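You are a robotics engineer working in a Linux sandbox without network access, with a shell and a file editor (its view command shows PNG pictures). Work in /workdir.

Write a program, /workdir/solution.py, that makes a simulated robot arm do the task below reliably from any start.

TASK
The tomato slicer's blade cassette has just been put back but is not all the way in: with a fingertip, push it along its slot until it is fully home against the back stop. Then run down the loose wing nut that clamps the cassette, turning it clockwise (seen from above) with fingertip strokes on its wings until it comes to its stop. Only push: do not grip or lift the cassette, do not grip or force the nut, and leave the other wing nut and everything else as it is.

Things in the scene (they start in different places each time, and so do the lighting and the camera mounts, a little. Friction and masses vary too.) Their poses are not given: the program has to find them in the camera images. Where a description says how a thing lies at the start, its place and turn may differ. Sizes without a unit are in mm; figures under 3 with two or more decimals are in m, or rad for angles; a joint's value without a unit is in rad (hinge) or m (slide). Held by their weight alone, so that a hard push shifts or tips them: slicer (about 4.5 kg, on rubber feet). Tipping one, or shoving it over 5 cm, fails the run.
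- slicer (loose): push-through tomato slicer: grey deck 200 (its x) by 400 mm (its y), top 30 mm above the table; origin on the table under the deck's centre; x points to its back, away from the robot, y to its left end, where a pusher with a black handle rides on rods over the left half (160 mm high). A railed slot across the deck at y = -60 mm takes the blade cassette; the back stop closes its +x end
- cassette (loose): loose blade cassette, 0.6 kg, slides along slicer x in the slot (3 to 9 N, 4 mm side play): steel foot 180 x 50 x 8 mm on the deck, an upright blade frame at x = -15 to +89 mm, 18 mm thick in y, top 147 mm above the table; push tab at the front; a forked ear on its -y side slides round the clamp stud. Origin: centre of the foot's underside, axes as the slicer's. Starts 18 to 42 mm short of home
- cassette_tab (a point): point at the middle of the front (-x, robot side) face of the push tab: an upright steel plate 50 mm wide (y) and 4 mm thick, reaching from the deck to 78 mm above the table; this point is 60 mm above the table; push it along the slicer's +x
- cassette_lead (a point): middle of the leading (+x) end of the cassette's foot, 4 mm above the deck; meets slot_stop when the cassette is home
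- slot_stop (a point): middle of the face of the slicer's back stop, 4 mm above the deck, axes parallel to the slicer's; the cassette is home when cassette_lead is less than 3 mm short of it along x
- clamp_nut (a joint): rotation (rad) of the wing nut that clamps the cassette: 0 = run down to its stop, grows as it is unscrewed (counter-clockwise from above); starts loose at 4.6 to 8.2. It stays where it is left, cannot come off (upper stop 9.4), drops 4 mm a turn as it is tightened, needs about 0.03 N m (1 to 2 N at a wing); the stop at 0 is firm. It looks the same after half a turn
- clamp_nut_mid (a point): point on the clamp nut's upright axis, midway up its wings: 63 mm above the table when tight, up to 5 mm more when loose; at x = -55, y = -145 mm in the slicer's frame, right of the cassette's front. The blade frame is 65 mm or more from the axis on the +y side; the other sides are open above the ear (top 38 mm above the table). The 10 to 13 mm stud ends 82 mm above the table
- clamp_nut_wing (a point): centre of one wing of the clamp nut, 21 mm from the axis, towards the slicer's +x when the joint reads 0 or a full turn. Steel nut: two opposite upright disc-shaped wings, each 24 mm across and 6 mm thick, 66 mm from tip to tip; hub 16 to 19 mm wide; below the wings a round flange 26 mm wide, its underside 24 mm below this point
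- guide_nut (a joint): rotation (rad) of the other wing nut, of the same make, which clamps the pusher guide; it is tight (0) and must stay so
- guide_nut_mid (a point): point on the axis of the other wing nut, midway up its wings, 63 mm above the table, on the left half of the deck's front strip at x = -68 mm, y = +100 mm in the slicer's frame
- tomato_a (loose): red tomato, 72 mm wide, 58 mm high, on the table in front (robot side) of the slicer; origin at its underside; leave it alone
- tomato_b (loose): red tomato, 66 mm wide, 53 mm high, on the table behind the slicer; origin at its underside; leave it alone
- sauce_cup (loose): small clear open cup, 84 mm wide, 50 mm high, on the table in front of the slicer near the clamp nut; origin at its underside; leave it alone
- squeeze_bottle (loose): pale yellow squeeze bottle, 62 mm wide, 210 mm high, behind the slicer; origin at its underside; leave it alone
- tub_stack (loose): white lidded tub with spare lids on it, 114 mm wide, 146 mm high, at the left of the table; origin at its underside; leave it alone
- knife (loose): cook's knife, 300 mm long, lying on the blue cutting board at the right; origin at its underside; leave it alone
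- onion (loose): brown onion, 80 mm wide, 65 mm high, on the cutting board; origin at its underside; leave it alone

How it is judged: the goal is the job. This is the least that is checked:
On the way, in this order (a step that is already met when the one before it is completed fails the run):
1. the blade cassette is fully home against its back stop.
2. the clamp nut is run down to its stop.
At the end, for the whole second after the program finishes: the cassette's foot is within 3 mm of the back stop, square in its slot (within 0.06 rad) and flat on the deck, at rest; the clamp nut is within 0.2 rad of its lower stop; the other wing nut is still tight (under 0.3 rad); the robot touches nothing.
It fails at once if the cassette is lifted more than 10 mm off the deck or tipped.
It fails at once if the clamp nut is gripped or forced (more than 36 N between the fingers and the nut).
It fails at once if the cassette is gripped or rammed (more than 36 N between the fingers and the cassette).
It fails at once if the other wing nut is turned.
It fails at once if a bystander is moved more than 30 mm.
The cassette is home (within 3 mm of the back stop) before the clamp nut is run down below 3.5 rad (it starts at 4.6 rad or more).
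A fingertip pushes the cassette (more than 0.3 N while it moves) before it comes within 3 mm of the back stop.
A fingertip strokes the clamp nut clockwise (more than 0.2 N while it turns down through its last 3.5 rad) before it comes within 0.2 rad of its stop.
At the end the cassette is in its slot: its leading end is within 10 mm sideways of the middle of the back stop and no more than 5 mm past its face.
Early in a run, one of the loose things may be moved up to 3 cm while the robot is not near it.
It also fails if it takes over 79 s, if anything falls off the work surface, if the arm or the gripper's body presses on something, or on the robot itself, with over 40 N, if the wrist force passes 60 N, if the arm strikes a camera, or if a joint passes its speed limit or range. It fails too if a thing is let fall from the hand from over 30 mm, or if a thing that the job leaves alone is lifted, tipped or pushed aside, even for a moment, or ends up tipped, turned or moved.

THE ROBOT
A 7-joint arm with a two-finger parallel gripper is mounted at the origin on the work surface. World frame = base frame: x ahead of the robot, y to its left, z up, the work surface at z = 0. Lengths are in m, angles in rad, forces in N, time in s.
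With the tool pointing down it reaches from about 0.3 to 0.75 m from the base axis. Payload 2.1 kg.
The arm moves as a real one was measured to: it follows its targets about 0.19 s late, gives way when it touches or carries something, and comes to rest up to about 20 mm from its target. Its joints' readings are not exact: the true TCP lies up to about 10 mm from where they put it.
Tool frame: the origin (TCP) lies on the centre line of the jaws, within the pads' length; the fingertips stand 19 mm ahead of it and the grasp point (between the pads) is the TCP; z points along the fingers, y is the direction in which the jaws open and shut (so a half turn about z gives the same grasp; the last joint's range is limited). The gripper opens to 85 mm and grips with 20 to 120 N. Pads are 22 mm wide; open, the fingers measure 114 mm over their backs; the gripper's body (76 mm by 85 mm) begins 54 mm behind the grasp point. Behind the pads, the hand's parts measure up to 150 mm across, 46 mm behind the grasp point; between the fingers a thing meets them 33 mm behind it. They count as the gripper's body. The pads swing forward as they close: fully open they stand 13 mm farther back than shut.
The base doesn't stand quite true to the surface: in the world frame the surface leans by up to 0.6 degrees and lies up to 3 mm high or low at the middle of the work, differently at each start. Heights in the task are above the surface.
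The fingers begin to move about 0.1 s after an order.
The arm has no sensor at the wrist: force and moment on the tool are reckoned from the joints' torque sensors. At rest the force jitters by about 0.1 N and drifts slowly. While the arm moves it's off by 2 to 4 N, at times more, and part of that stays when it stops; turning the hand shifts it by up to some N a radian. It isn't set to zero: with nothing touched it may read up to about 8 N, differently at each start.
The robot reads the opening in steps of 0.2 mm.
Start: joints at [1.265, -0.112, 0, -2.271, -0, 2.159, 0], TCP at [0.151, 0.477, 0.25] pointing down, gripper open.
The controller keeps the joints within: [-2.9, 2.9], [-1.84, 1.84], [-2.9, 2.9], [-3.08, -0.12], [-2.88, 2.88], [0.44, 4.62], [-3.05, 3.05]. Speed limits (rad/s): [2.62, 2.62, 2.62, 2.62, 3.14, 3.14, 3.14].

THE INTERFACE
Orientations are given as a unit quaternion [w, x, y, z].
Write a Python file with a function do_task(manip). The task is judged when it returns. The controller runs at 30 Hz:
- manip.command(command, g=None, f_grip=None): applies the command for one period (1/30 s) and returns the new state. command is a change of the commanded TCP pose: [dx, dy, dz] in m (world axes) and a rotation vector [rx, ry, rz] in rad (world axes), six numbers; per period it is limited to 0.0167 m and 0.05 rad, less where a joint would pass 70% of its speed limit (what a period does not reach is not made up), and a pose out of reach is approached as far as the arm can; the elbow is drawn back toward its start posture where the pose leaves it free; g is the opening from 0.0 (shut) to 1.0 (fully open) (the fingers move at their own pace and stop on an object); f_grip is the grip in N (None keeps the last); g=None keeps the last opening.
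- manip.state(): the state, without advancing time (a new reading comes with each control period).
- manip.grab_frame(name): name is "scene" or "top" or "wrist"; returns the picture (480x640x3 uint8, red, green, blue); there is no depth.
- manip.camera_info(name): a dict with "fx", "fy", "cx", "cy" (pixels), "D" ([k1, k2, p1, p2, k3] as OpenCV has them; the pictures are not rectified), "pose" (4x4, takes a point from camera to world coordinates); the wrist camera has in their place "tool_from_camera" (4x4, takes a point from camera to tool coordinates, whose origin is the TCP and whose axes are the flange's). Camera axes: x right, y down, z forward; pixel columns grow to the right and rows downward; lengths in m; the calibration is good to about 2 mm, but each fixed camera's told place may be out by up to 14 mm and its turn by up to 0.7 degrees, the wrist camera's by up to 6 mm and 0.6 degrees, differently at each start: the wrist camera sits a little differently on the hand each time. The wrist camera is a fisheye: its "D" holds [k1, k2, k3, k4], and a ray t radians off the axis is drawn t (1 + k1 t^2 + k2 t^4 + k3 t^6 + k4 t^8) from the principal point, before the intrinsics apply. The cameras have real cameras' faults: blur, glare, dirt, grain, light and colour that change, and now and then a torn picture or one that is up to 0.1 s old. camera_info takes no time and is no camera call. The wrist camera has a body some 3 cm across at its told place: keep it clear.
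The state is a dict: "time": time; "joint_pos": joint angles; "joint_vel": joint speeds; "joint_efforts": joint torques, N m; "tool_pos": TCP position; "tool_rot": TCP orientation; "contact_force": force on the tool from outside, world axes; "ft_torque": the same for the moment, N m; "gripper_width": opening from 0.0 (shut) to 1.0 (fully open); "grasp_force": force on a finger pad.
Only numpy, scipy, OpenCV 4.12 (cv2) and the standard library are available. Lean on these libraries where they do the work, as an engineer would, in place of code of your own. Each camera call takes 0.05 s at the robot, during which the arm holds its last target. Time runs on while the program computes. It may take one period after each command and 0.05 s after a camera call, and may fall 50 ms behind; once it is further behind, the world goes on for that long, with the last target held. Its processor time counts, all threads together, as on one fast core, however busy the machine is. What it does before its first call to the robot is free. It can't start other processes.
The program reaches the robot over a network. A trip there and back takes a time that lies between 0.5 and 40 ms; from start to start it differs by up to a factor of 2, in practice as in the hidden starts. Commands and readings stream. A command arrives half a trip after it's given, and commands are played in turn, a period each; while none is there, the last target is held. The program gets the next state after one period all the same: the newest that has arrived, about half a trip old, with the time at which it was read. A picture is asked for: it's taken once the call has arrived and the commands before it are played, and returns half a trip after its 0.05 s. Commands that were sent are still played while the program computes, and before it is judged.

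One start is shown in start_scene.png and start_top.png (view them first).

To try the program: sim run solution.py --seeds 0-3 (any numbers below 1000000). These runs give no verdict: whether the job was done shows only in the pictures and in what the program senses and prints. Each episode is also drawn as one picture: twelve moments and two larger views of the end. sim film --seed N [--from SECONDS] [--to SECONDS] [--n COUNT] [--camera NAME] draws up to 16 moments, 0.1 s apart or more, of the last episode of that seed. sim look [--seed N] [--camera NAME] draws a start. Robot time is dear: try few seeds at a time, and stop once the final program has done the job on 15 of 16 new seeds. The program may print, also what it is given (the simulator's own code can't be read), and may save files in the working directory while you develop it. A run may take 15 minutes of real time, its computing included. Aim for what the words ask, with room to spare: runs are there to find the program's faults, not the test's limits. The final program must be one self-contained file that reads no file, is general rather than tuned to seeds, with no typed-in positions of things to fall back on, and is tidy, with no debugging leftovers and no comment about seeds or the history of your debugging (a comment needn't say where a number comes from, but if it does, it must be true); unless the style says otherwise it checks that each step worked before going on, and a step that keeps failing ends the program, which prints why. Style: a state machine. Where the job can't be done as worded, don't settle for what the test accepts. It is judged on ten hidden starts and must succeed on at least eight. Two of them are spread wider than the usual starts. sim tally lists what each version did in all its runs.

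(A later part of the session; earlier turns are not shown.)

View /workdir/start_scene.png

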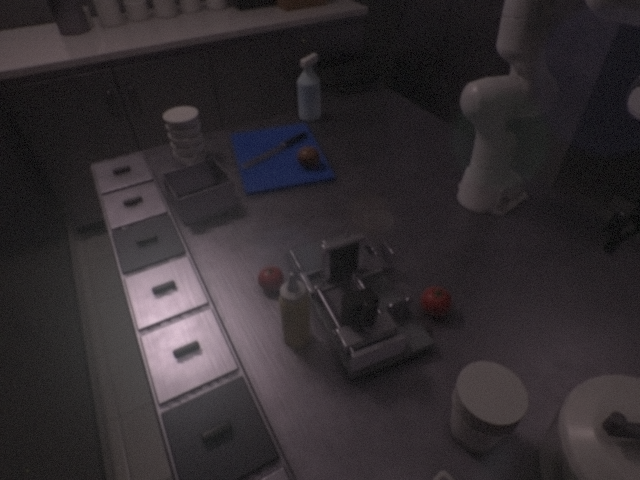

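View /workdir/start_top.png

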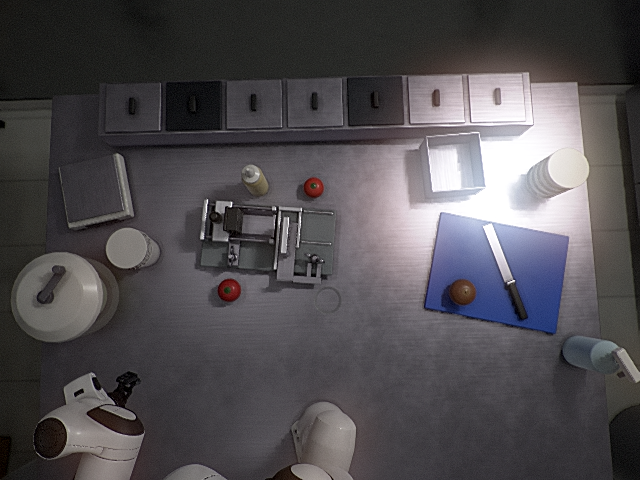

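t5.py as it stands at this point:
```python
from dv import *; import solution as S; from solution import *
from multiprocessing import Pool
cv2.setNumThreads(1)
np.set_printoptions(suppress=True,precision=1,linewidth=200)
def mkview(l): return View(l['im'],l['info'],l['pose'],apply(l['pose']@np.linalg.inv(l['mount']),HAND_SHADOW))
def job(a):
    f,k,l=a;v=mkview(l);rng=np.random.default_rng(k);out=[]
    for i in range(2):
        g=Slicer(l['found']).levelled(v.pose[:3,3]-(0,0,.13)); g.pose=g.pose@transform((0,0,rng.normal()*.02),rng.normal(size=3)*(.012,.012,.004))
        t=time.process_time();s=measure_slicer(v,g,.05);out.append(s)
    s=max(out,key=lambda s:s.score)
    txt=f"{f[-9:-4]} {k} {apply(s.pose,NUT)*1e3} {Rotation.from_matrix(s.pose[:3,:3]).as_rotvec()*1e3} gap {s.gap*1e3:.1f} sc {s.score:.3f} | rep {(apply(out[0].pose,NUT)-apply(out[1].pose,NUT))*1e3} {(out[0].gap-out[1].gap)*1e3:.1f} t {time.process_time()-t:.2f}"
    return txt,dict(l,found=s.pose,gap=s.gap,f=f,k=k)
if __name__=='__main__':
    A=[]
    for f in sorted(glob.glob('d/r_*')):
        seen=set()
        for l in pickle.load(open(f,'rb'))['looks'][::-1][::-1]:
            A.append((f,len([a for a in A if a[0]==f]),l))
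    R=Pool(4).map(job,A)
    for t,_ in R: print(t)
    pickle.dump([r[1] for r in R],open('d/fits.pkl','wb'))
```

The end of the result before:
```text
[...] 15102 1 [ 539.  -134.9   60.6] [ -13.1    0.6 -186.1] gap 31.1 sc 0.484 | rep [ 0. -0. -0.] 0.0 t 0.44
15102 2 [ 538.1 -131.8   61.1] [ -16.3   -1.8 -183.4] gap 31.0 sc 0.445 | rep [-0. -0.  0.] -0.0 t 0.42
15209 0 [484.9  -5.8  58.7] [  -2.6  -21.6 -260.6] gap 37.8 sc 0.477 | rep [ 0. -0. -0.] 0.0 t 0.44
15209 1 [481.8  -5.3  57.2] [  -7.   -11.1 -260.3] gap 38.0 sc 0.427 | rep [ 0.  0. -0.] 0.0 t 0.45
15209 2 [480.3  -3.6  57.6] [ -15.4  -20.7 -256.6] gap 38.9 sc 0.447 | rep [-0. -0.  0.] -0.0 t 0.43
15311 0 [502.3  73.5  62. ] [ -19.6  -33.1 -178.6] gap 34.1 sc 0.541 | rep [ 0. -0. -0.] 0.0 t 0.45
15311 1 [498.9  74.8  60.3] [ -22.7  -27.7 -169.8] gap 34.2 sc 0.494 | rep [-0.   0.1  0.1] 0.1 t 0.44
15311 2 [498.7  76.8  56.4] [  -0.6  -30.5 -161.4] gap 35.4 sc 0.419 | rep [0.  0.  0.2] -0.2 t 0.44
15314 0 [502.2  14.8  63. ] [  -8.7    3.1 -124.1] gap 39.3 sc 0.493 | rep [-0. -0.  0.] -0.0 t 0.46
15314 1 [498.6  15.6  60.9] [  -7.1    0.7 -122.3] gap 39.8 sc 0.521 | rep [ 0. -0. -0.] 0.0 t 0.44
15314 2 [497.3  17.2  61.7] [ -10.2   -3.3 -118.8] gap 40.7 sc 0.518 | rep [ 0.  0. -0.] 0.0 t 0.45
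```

```bash
cd /workdir; cat > t6.py <<'E'
from t5 import *
from scipy.sparse import lil_matrix
F=pickle.load(open('d/fits.pkl','rb'))
B0=np.array([b[:6] for b in SLICER_BOXES+CASSETTE_BOXES],float);marks=[b[6] for b in SLICER_BOXES+CASSETTE_BOXES];nb=len(B0);ns=len(SLICER_BOXES)
# samples: box, side, u
rows=[]
for b in range(nb):
    for e,(a,c,sh) in enumerate(box_tops([(*B0[b],'????')])):
        if marks[b][e]=='.':continue
        n=max(1,round(np.linalg.norm(np.subtract(a,c))/4))
        rows+=[(b,e,(i+.5)/n,'-?+'.index(marks[b][e])-1) for i in range(n)]
rows=np.array(rows);bi=rows[:,0].astype(int);ei=rows[:,1].astype(int);U=rows[:,2:3];sh=rows[:,3]
ph=np.linspace(0,2*np.pi,32,endpoint=False);ring=np.c_[np.cos(ph),np.sin(ph),0*ph]
def model(B,st):
    C=np.stack([B[:,[0,3,5]],B[:,[0,2,5]],B[:,[1,2,5]],B[:,[1,3,5]],B[:,[0,3,5]]],1);a,c=C[bi,ei],C[bi,ei+1]
    P=np.vstack([a+U*(c-a)]+[np.array(s)+st[0]*ring+(0,0,st[1]) for s in STUD_TOPS])*MM
    D=np.vstack([(c-a)/np.linalg.norm(c-a,axis=1,keepdims=True)]+[np.c_[-ring[:,1],ring[:,0],0*ph]]*2)
    return Edges(P,D,np.r_[sh,np.ones(64)])
sl=np.r_[bi>=ns,np.zeros(64,bool)];lab=np.r_[bi*4+ei,[400]*32,[401]*32]
V=[mkview(l) for l in F];n=len(F);INTR=float(sys.argv[1])
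def shared(x): 
    B=B0.copy();B[:,[0,1,2,3,5]]+=x[:nb*5].reshape(nb,5);return model(B,(STUD_RADIUS+x[nb*5],x[nb*5+1])),x[nb*5+2:nb*5+6]
NS=nb*5+6
def place(E,k,p):
    P=E.points.copy();P[sl]=apply(transform((0,0,p[8]),(p[6]-F[k]['gap'],p[7]-.06,0)),P[sl]+(0,.06,0))
    return Edges(P,E.tangents,E.shade).moved(F[k]['found']@transform(p[:3],p[3:6]))
def setint(k,q):
    i=dict(F[k]['info']);i['fx']+=q[0];i['fy']+=q[0];i['cx']+=q[1];i['cy']+=q[2];i['D']=i['D']+(q[3]*.01,0,0,0);V[k].info=i
x=np.zeros(NS+9*n)
ps=np.full((nb,5),2.);ps[0]=(.3,.3,.3,.3,.05);ps[ns:,4]=.3;ps[ns]=(.3,.3,.3,.3,.3);ps[ns+4,2:]=.3
sp=np.r_[ps.ravel(),1,.3,[INTR]*4,np.tile([.03,.03,.03,.01,.01,.01,.005,.002,.02],n)]
for it,reach in enumerate((2.5,2,1.5,1.5)):
    E,q=shared(x);Sn=[]
    for k in range(n):
        setint(k,q);e=place(E,k,x[NS+9*k:NS+9*k+9]);s=Slicer(F[k]['found'],F[k]['gap'])
        E0=model(B0,(6.5,0));E0.points[sl]-=(s.gap,0,0);E0.shade=np.arange(len(sl));keep=s.in_sight(V[k],E0).shade
        Sn.append((keep,*V[k].snap(e[keep],reach)))
    def res(x):
        E,q=shared(x);o=[]
        for k,(keep,t,nn,w) in enumerate(Sn):
            setint(k,q);m=((V[k].project(place(E,k,x[NS+9*k:NS+9*k+9]).points[keep])-t)*nn).sum(1);o.append(np.sqrt(w)*m/np.sqrt(1+abs(m)/.5))
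        return np.r_[np.concatenate(o),x/sp*np.r_[[5]*NS,[1]*(9*n)]]
    r0=res(x);J=np.zeros((len(r0),len(x)),'f4');off=np.cumsum([0]+[len(s[0]) for s in Sn])
    for j in range(NS): d=x.copy();d[j]+=.01*min(sp[j],1);J[:,j]=(res(d)-r0)/(.01*min(sp[j],1))
    for j in range(9):
        d=x.copy();d[NS+j::9]+=1e-5;dr=(res(d)-r0)/1e-5
        for k in range(n): J[off[k]:off[k+1],NS+9*k+j]=dr[off[k]:off[k+1]];J[off[-1]+NS+9*k+j,NS+9*k+j]=1/sp[NS+9*k+j]
    J=J.astype(float);x-=np.linalg.solve(J.T@J,J.T@r0);print((r0**2).sum(),(res(x)**2).sum(),x[NS-6:NS])
E,q=shared(x);B=B0.copy();B[:,[0,1,2,3,5]]+=x[:nb*5].reshape(nb,5)
st={}
for k in range(n):
    setint(k,q);keep=Sn[k][0];e=place(E,k,x[NS+9*k:NS+9*k+9])[keep]
    for sg in(-1,1):
        e.shade=np.full(len(keep),sg);m=V[k].match(e)
        for l in set(lab[keep]): st.setdefault((l,sg),[]).append(m[lab[keep]==l].mean())
for b in range(nb): print(B[b],marks[b],' '.join('%d/%d'%(100*np.mean(st[b*4+e,1]),100*np.mean(st[b*4+e,-1])) if (b*4+e,1) in st else '-' for e in range(4)))
print(np.mean(st[400,1]),np.mean(st[401,1]))
for k in range(n):
    p=x[NS+9*k:NS+9*k+9];T=F[k]['found']@transform(p[:3],p[3:6]);print(F[k]['f'][-9:-4],apply(T,NUT)*1e3,Rotation.from_matrix(T[:3,:3]).as_rotvec()*1e3,round((F[k]['gap']-p[6])*1e3,1),p[7:]*1e3)
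E
export OMP_NUM_THREADS=2; python3 t6.py 10 > o1.txt & python3 t6.py 0.001 > o2.txt; wait; cat o1.txt; head -45 o2.txt
```

```text
3839.946600684676 2871.0699366618537 [-0.2  0.1 -1.5  1.2 -0.1  0. ]
2690.4933465962463 2536.1346749845475 [-0.2  0.1 -1.9  1.6  0.1  0.1]
2142.9897645322394 2109.0019674890664 [-0.2  0.1 -2.1  1.7  0.3  0.2]
2114.3464211070122 2100.362216946228 [-0.2  0.1 -2.1  1.8  0.3  0.2]
[-100.  100. -200.  200.   20.   30.] ???? 15/13 38/8 -10/5 23/14
[-95.8  85.  -32.6 -24.7  30.   43. ] ++.+ 48/-20 82/-4 - 75/-6
[-25.   85.  -95.5 -87.5  30.   43. ] ++.+ 61/-19 77/-4 - 74/-5
[  -8.1   -3.6 -191.  -100.3   34.    39.9] ++++ 80/-4 36/-26 74/-6 75/-8
[  86.5   91.5 -191.  -100.    34.    40.1] ++++ 73/-9 -10/-44 37/-10 63/-17
[-17.5 -12.6  -8.  109.   66.   71.7] +.+. 72/-6 - 74/-6 -
[ 81.2  87.2  -8.  109.   66.   70.9] +.+. 70/-9 - 36/-3 -
[-20.   -7.9 -19.7  -8.   30.   76.2] .++. - 47/-8 36/-29 -
[ 79.   91.1 -19.8  -8.   30.   76.2] .++. - 22/-12 40/-22 -
[-26.   96.  109.2 158.   50.   78.7] ++++ 51/-15 24/-28 -38/-19 43/-15
[-25.9  95.9 179.9 191.7  30.   86.3] ++++ 20/-39 43/-14 -34/-7 28/-12
[  1.9  68.3  78.9 117.4  45.  134.7] ???? 25/-17 48/-9 -10/47 14/15
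[-91.4 -26.   84.2 115.6  30.   38.3] ??.? 3/-22 60/-8 - -15/-3
[-95.   85.  -84.8 -35.1  30.   38. ] .+++ - 37/4 11/-26 56/-1
[ -95.3  -76.3 -169.1  -85.    30.    38. ] +++. 52/-5 53/-17 42/-15 -
[ -77.   -35.1 -166.7 -154.1   30.    38. ] .+++ - 56/-9 28/-19 47/-10
[ -77.   -35.1 -137.2 -125.    30.    38. ] .+++ - 58/-10 42/-20 62/-10
[-95.  -92.2 -85.  -35.   30.   78. ] +.+. 20/7 - 66/-8 -
[-19.4  84.1 -69.  -51.1  38.  147. ] ???? 34/-20 40/-4 47/-13 55/-6
0.634211207741019 0.2648521845371999
_5970 [495.3  -9.8  68.5] [ -11.5  -23.8 -267.3] 21.7 [-0.4 -2.2]
_5970 [491.5  -4.8  65.6] [ -18.5  -15.4 -263. ] 22.5 [0.9 7.8]
_5970 [491.8  -4.1  65.7] [ -17.   -15.6 -263.3] -0.1 [-0.7 11.9]
_5970 [492.1  -3.9  65.8] [ -16.8  -15.6 -261.8] -0.3 [-0.8  6.5]
_5970 [492.1  -3.9  65.8] [ -17.3  -15.7 -261.9] -0.2 [-0.8  8.7]
_7560 [524.9  78.2  67.7] [-15.1 -11.9 292.6] 33.3 [-0.8 -4.9]
_7560 [519.4  80.3  63.7] [-20.4  -7.3 298.8] 34.6 [1.  8.3]
_7560 [519.7  80.6  63.5] [-19.   -4.9 298.6] 0.2 [ 0.1 -6.8]
_7560 [519.4  80.3  63.5] [-20.4  -5.1 297.8] 0.3 [ 0.3 -3.2]
_7560 [521.6  73.6  62.9] [-25.8 -12.5 283.3] 1.4 [0.4 6.2]
_7560 [523.6  72.8  64.5] [-28.3 -16.3 280.2] 1.6 [-0.7  5. ]
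_9351 [517.9 -70.7  65. ] [-26.  -29.2  60.6] 39.9 [-0.7  4. ]
_9351 [515.6 -69.3  62.3] [-24.9 -27.3  64.1] 39.9 [-0.4  4.3]
_9351 [514.4 -67.4  61.1] [-21.7 -28.4  64.9] 39.9 [-0.1  3.6]
_9357 [547.8 -77.1  66.6] [-13.2 -12.1  19.4] 34.3 [-0.5 -9.1]
_9357 [546.1 -75.5  63. ] [-12.2  -4.8  22.1] 35.6 [0.3 0.4]
_9357 [545.  -73.2  62.4] [-13.4  -6.3  24.1] 35.7 [0.6 5.2]
_9350 [ 548.3 -140.2   67. ] [ -15.7  -11.  -232.8] 27.2 [0.7 9.8]
_9350 [ 546.9 -138.2   63.6] [ -11.    -7.6 -226.6] 27.3 [0.3 1.2]
_9350 [ 546.4 -135.9   62.3] [  -9.   -11.5 -225.9] 27.9 [0.8 9.7]
_9352 [ 509.3 -137.4   70.3] [ -22.2  -13.4 -232.5] 27.0 [0.2 4.9]
_9352 [ 507.4 -135.7   65.7] [ -21.6  -14.9 -227.2] 28.2 [0.2 4.4]
_9352 [ 507.  -133.2   65.5] [ -23.1   -0.9 -223.2] 28.0 [0.9 7.1]
12278 [481.9 -38.4  69.6] [-19.5 -15.4 -55.1] 17.6 [-0.4 -1.4]
12278 [480.3 -36.8  65. ] [-12.4  -4.6 -50.2] 19.5 [0.4 6.6]
12278 [478.4 -34.6  66.4] [-23.5  -3.5 -48.3] 18.6 [1.  8.9]
12281 [511.2 -53.9  67.9] [ -13.1  -25.6 -227.5] 29.4 [-1.2 -1.5]
12281 [507.8 -52.3  64.8] [ -10.2  -28.  -224.9] 29.3 [-0.   4.1]
12281 [506.4 -50.1  64.3] [ -10.5  -27.8 -224.4] 29.2 [0.3 6.1]
12284 [539.7  14.3  67. ] [-16.1  -6.7 186.7] 20.4 [-0.3 -0.3]
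12284 [538.   15.5  64.8] [-21.6  -2.  189.1] 20.6 [0.4 2.3]
12284 [536.4  17.3  63.9] [-21.8 -10.1 191.7] 20.9 [0.8 6. ]
12288 [ 524.6 -104.4   68.7] [-29.4   4.  183. ] 23.8 [0.  2.3]
12288 [ 522.6 -103.    64.9] [-24.7   8.6 186.4] 24.6 [0.3 4.6]
12288 [ 521.5 -100.9   64.1] [-25.5   1.9 189. ] 24.6 [0.7 6.6]
15102 [ 538.4 -138.6   69.4] [ -25.5   -6.5 -190.3] 29.2 [0.1 8.2]
15102 [ 536.6 -137.2   64. ] [ -17.2   -2.7 -186.4] 30.4 [0.3 5.1]
15102 [ 536.1 -133.8   63.7] [ -19.5   -2.1 -183.5] 30.4 [0.5 2.8]
15209 [481.7  -8.2  63.3] [  -7.7  -21.4 -263.5] 37.2 [ 0.1 -2.4]
15209 [479.6  -7.2  60.3] [  -9.9  -12.9 -262.4] 38.3 [0.4 5.4]
15209 [478.6  -5.3  60. ] [ -14.3  -19.5 -258.5] 38.7 [0.8 9.2]
15311 [499.2  70.9  67.4] [ -25.8  -32.7 -181.5] 33.1 [-0.3  1.8]
15311 [496.9  72.7  63.9] [ -24.5  -26.5 -175.9] 33.9 [0.1 1.8]
15311 [497.   75.   59.2] [  -4.5  -31.6 -168.8] 35.1 [-0.7 -6.4]
15314 [499.   11.9  67.9] [ -13.7   -1.1 -127.8] 39.4 [-0.5 -2.5]
15314 [496.5  13.2  64.4] [  -7.9   -1.  -123.7] 39.9 [0.2 3.7]
15314 [495.6  15.2  64.2] [ -10.4   -4.  -121. ] 40.1 [0.5 5.3]
3839.946600684676 2905.7466443060625 [-0.1  0.1 -0.  -0.  -0.  -0. ]
2713.729738422781 2561.830663518561 [-0.2  0.1 -0.  -0.  -0.  -0. ]
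2168.4620678849574 2134.898973468732 [-0.2  0.1 -0.  -0.  -0.  -0. ]
2135.137598374771 2121.0957955845997 [-0.2  0.1 -0.   0.  -0.  -0. ]
[ -99.9  100.  -199.9  200.    20.    30. ] ???? 15/13 38/8 -9/4 23/13
[-95.8  85.  -32.5 -24.5  30.   43.1] ++.+ 48/-20 82/-4 - 75/-6
[-25.   85.  -95.4 -87.3  30.   43.1] ++.+ 61/-19 77/-4 - 74/-5
[  -8.    -3.5 -190.9 -100.2   34.    39.9] ++++ 81/-4 35/-27 74/-6 75/-8
[  86.5   91.5 -191.  -100.    34.    40.1] ++++ 75/-7 -9/-43 41/-8 60/-20
[-17.5 -12.6  -8.  109.   66.   71.7] +.+. 71/-6 - 74/-6 -
[ 81.2  87.1  -8.  109.   66.   70.8] +.+. 70/-9 - 36/-3 -
[-20.   -7.9 -19.7  -8.   30.   76.2] .++. - 46/-5 37/-29 -
[ 79.   91.1 -19.8  -8.   30.   76.1] .++. - 19/-6 40/-21 -
[-26.   95.9 109.3 158.   50.   78.7] ++++ 51/-15 24/-27 -37/-20 43/-15
[-25.8  96.  179.8 191.6  30.   86.2] ++++ 20/-39 43/-14 -33/-6 28/-12
[  1.8  68.2  79.1 117.5  45.  134.9] ???? 25/-17 48/-9 -10/49 14/16
[-91.3 -26.   84.2 115.6  30.   38.3] ??.? 4/-22 60/-8 - -15/-3
[-95.   85.  -84.9 -35.1  30.   38. ] .+++ - 35/5 9/-27 58/-2
[ -95.2  -76.3 -169.2  -85.    30.    38. ] +++. 52/-5 53/-17 42/-15 -
[ -77.   -35.1 -166.8 -154.2   30.    38. ] .+++ - 56/-9 28/-19 47/-10
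[ -77.   -35.1 -137.2 -125.1   30.    38. ] .+++ - 58/-10 42/-20 62/-9
[-95.2 -92.3 -85.  -35.   30.   78. ] +.+. 20/7 - 66/-8 -
[-19.3  84.1 -69.1 -50.9  38.  147. ] ???? 34/-20 38/-3 44/-12 55/-5
0.6243868993363358 0.23207798505726013
_5970 [498.3  -7.4  63.7] [  -3.5  -26.4 -264.7] 21.8 [-0.5 -3.7]
_5970 [493.1  -3.1  63.1] [ -15.4  -17.2 -262.7] 22.7 [1.2 9.9]
_5970 [493.5  -2.5  63.3] [ -13.9  -16.8 -262.8] -0.1 [-0.5 12.1]
_5970 [493.7  -2.3  63.4] [ -13.5  -16.8 -261. ] -0.3 [-0.6  7.3]
_5970 [493.7  -2.4  63.5] [ -13.9  -17.2 -261.5] -0.2 [-0.5  9.3]
_7560 [526.3  81.8  62.7] [ -6.  -11.6 295.8] 33.5 [-0.7 -5.4]
_7560 [520.   82.7  61. ] [-16.3  -7.6 299.4] 34.7 [1.1 8.9]
_7560 [520.3  83.   60.9] [-14.9  -5.1 299.4] 0.3 [ 0.2 -6.6]
_7560 [520.   82.8  61. ] [-16.8  -4.9 298.6] 0.3 [ 0.4 -3.2]
_7560 [522.5  76.8  58.9] [-20.3 -16.4 283.8] 1.4 [0.5 4.8]
_7560 [524.6  76.2  59.6] [-20.4 -20.1 281. ] 1.6 [-0.7  1.6]
_9351 [520.  -67.5  60.2] [-17.8 -31.8  62.7] 40.0 [-0.7  2.8]
_9351 [517.  -66.7  58.8] [-18.8 -28.5  65.2] 40.1 [-0.3  4.6]
_9351 [515.4 -65.2  58.5] [-18.2 -30.6  65.1] 40.1 [0.  5.3]
_9357 [550.1 -74.1  61.7] [ -4.  -13.4  21.7] 34.5 [-0.4 -8.8]
_9357 [547.6 -73.   59.4] [-6.2 -6.2 23.3] 35.8 [0.4 0.7]
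_9357 [546.2 -71.   59.8] [-9.9 -7.4 24.5] 35.9 [0.8 7.2]
_9350 [ 551.3 -137.7   61.9] [  -6.8  -14.3 -230.1] 27.4 [0.7 9. ]
_9350 [ 549.1 -136.1   60. ] [  -4.6   -8.1 -225.2] 27.5 [0.4 2.5]
_9350 [ 548.1 -134.    59.7] [  -5.9  -12.9 -225.7] 28.0 [ 1.  11.4]
_9352 [ 512.3 -134.9   65.4] [ -13.1  -14.9 -229.5] 27.2 [0.2 4.1]
```

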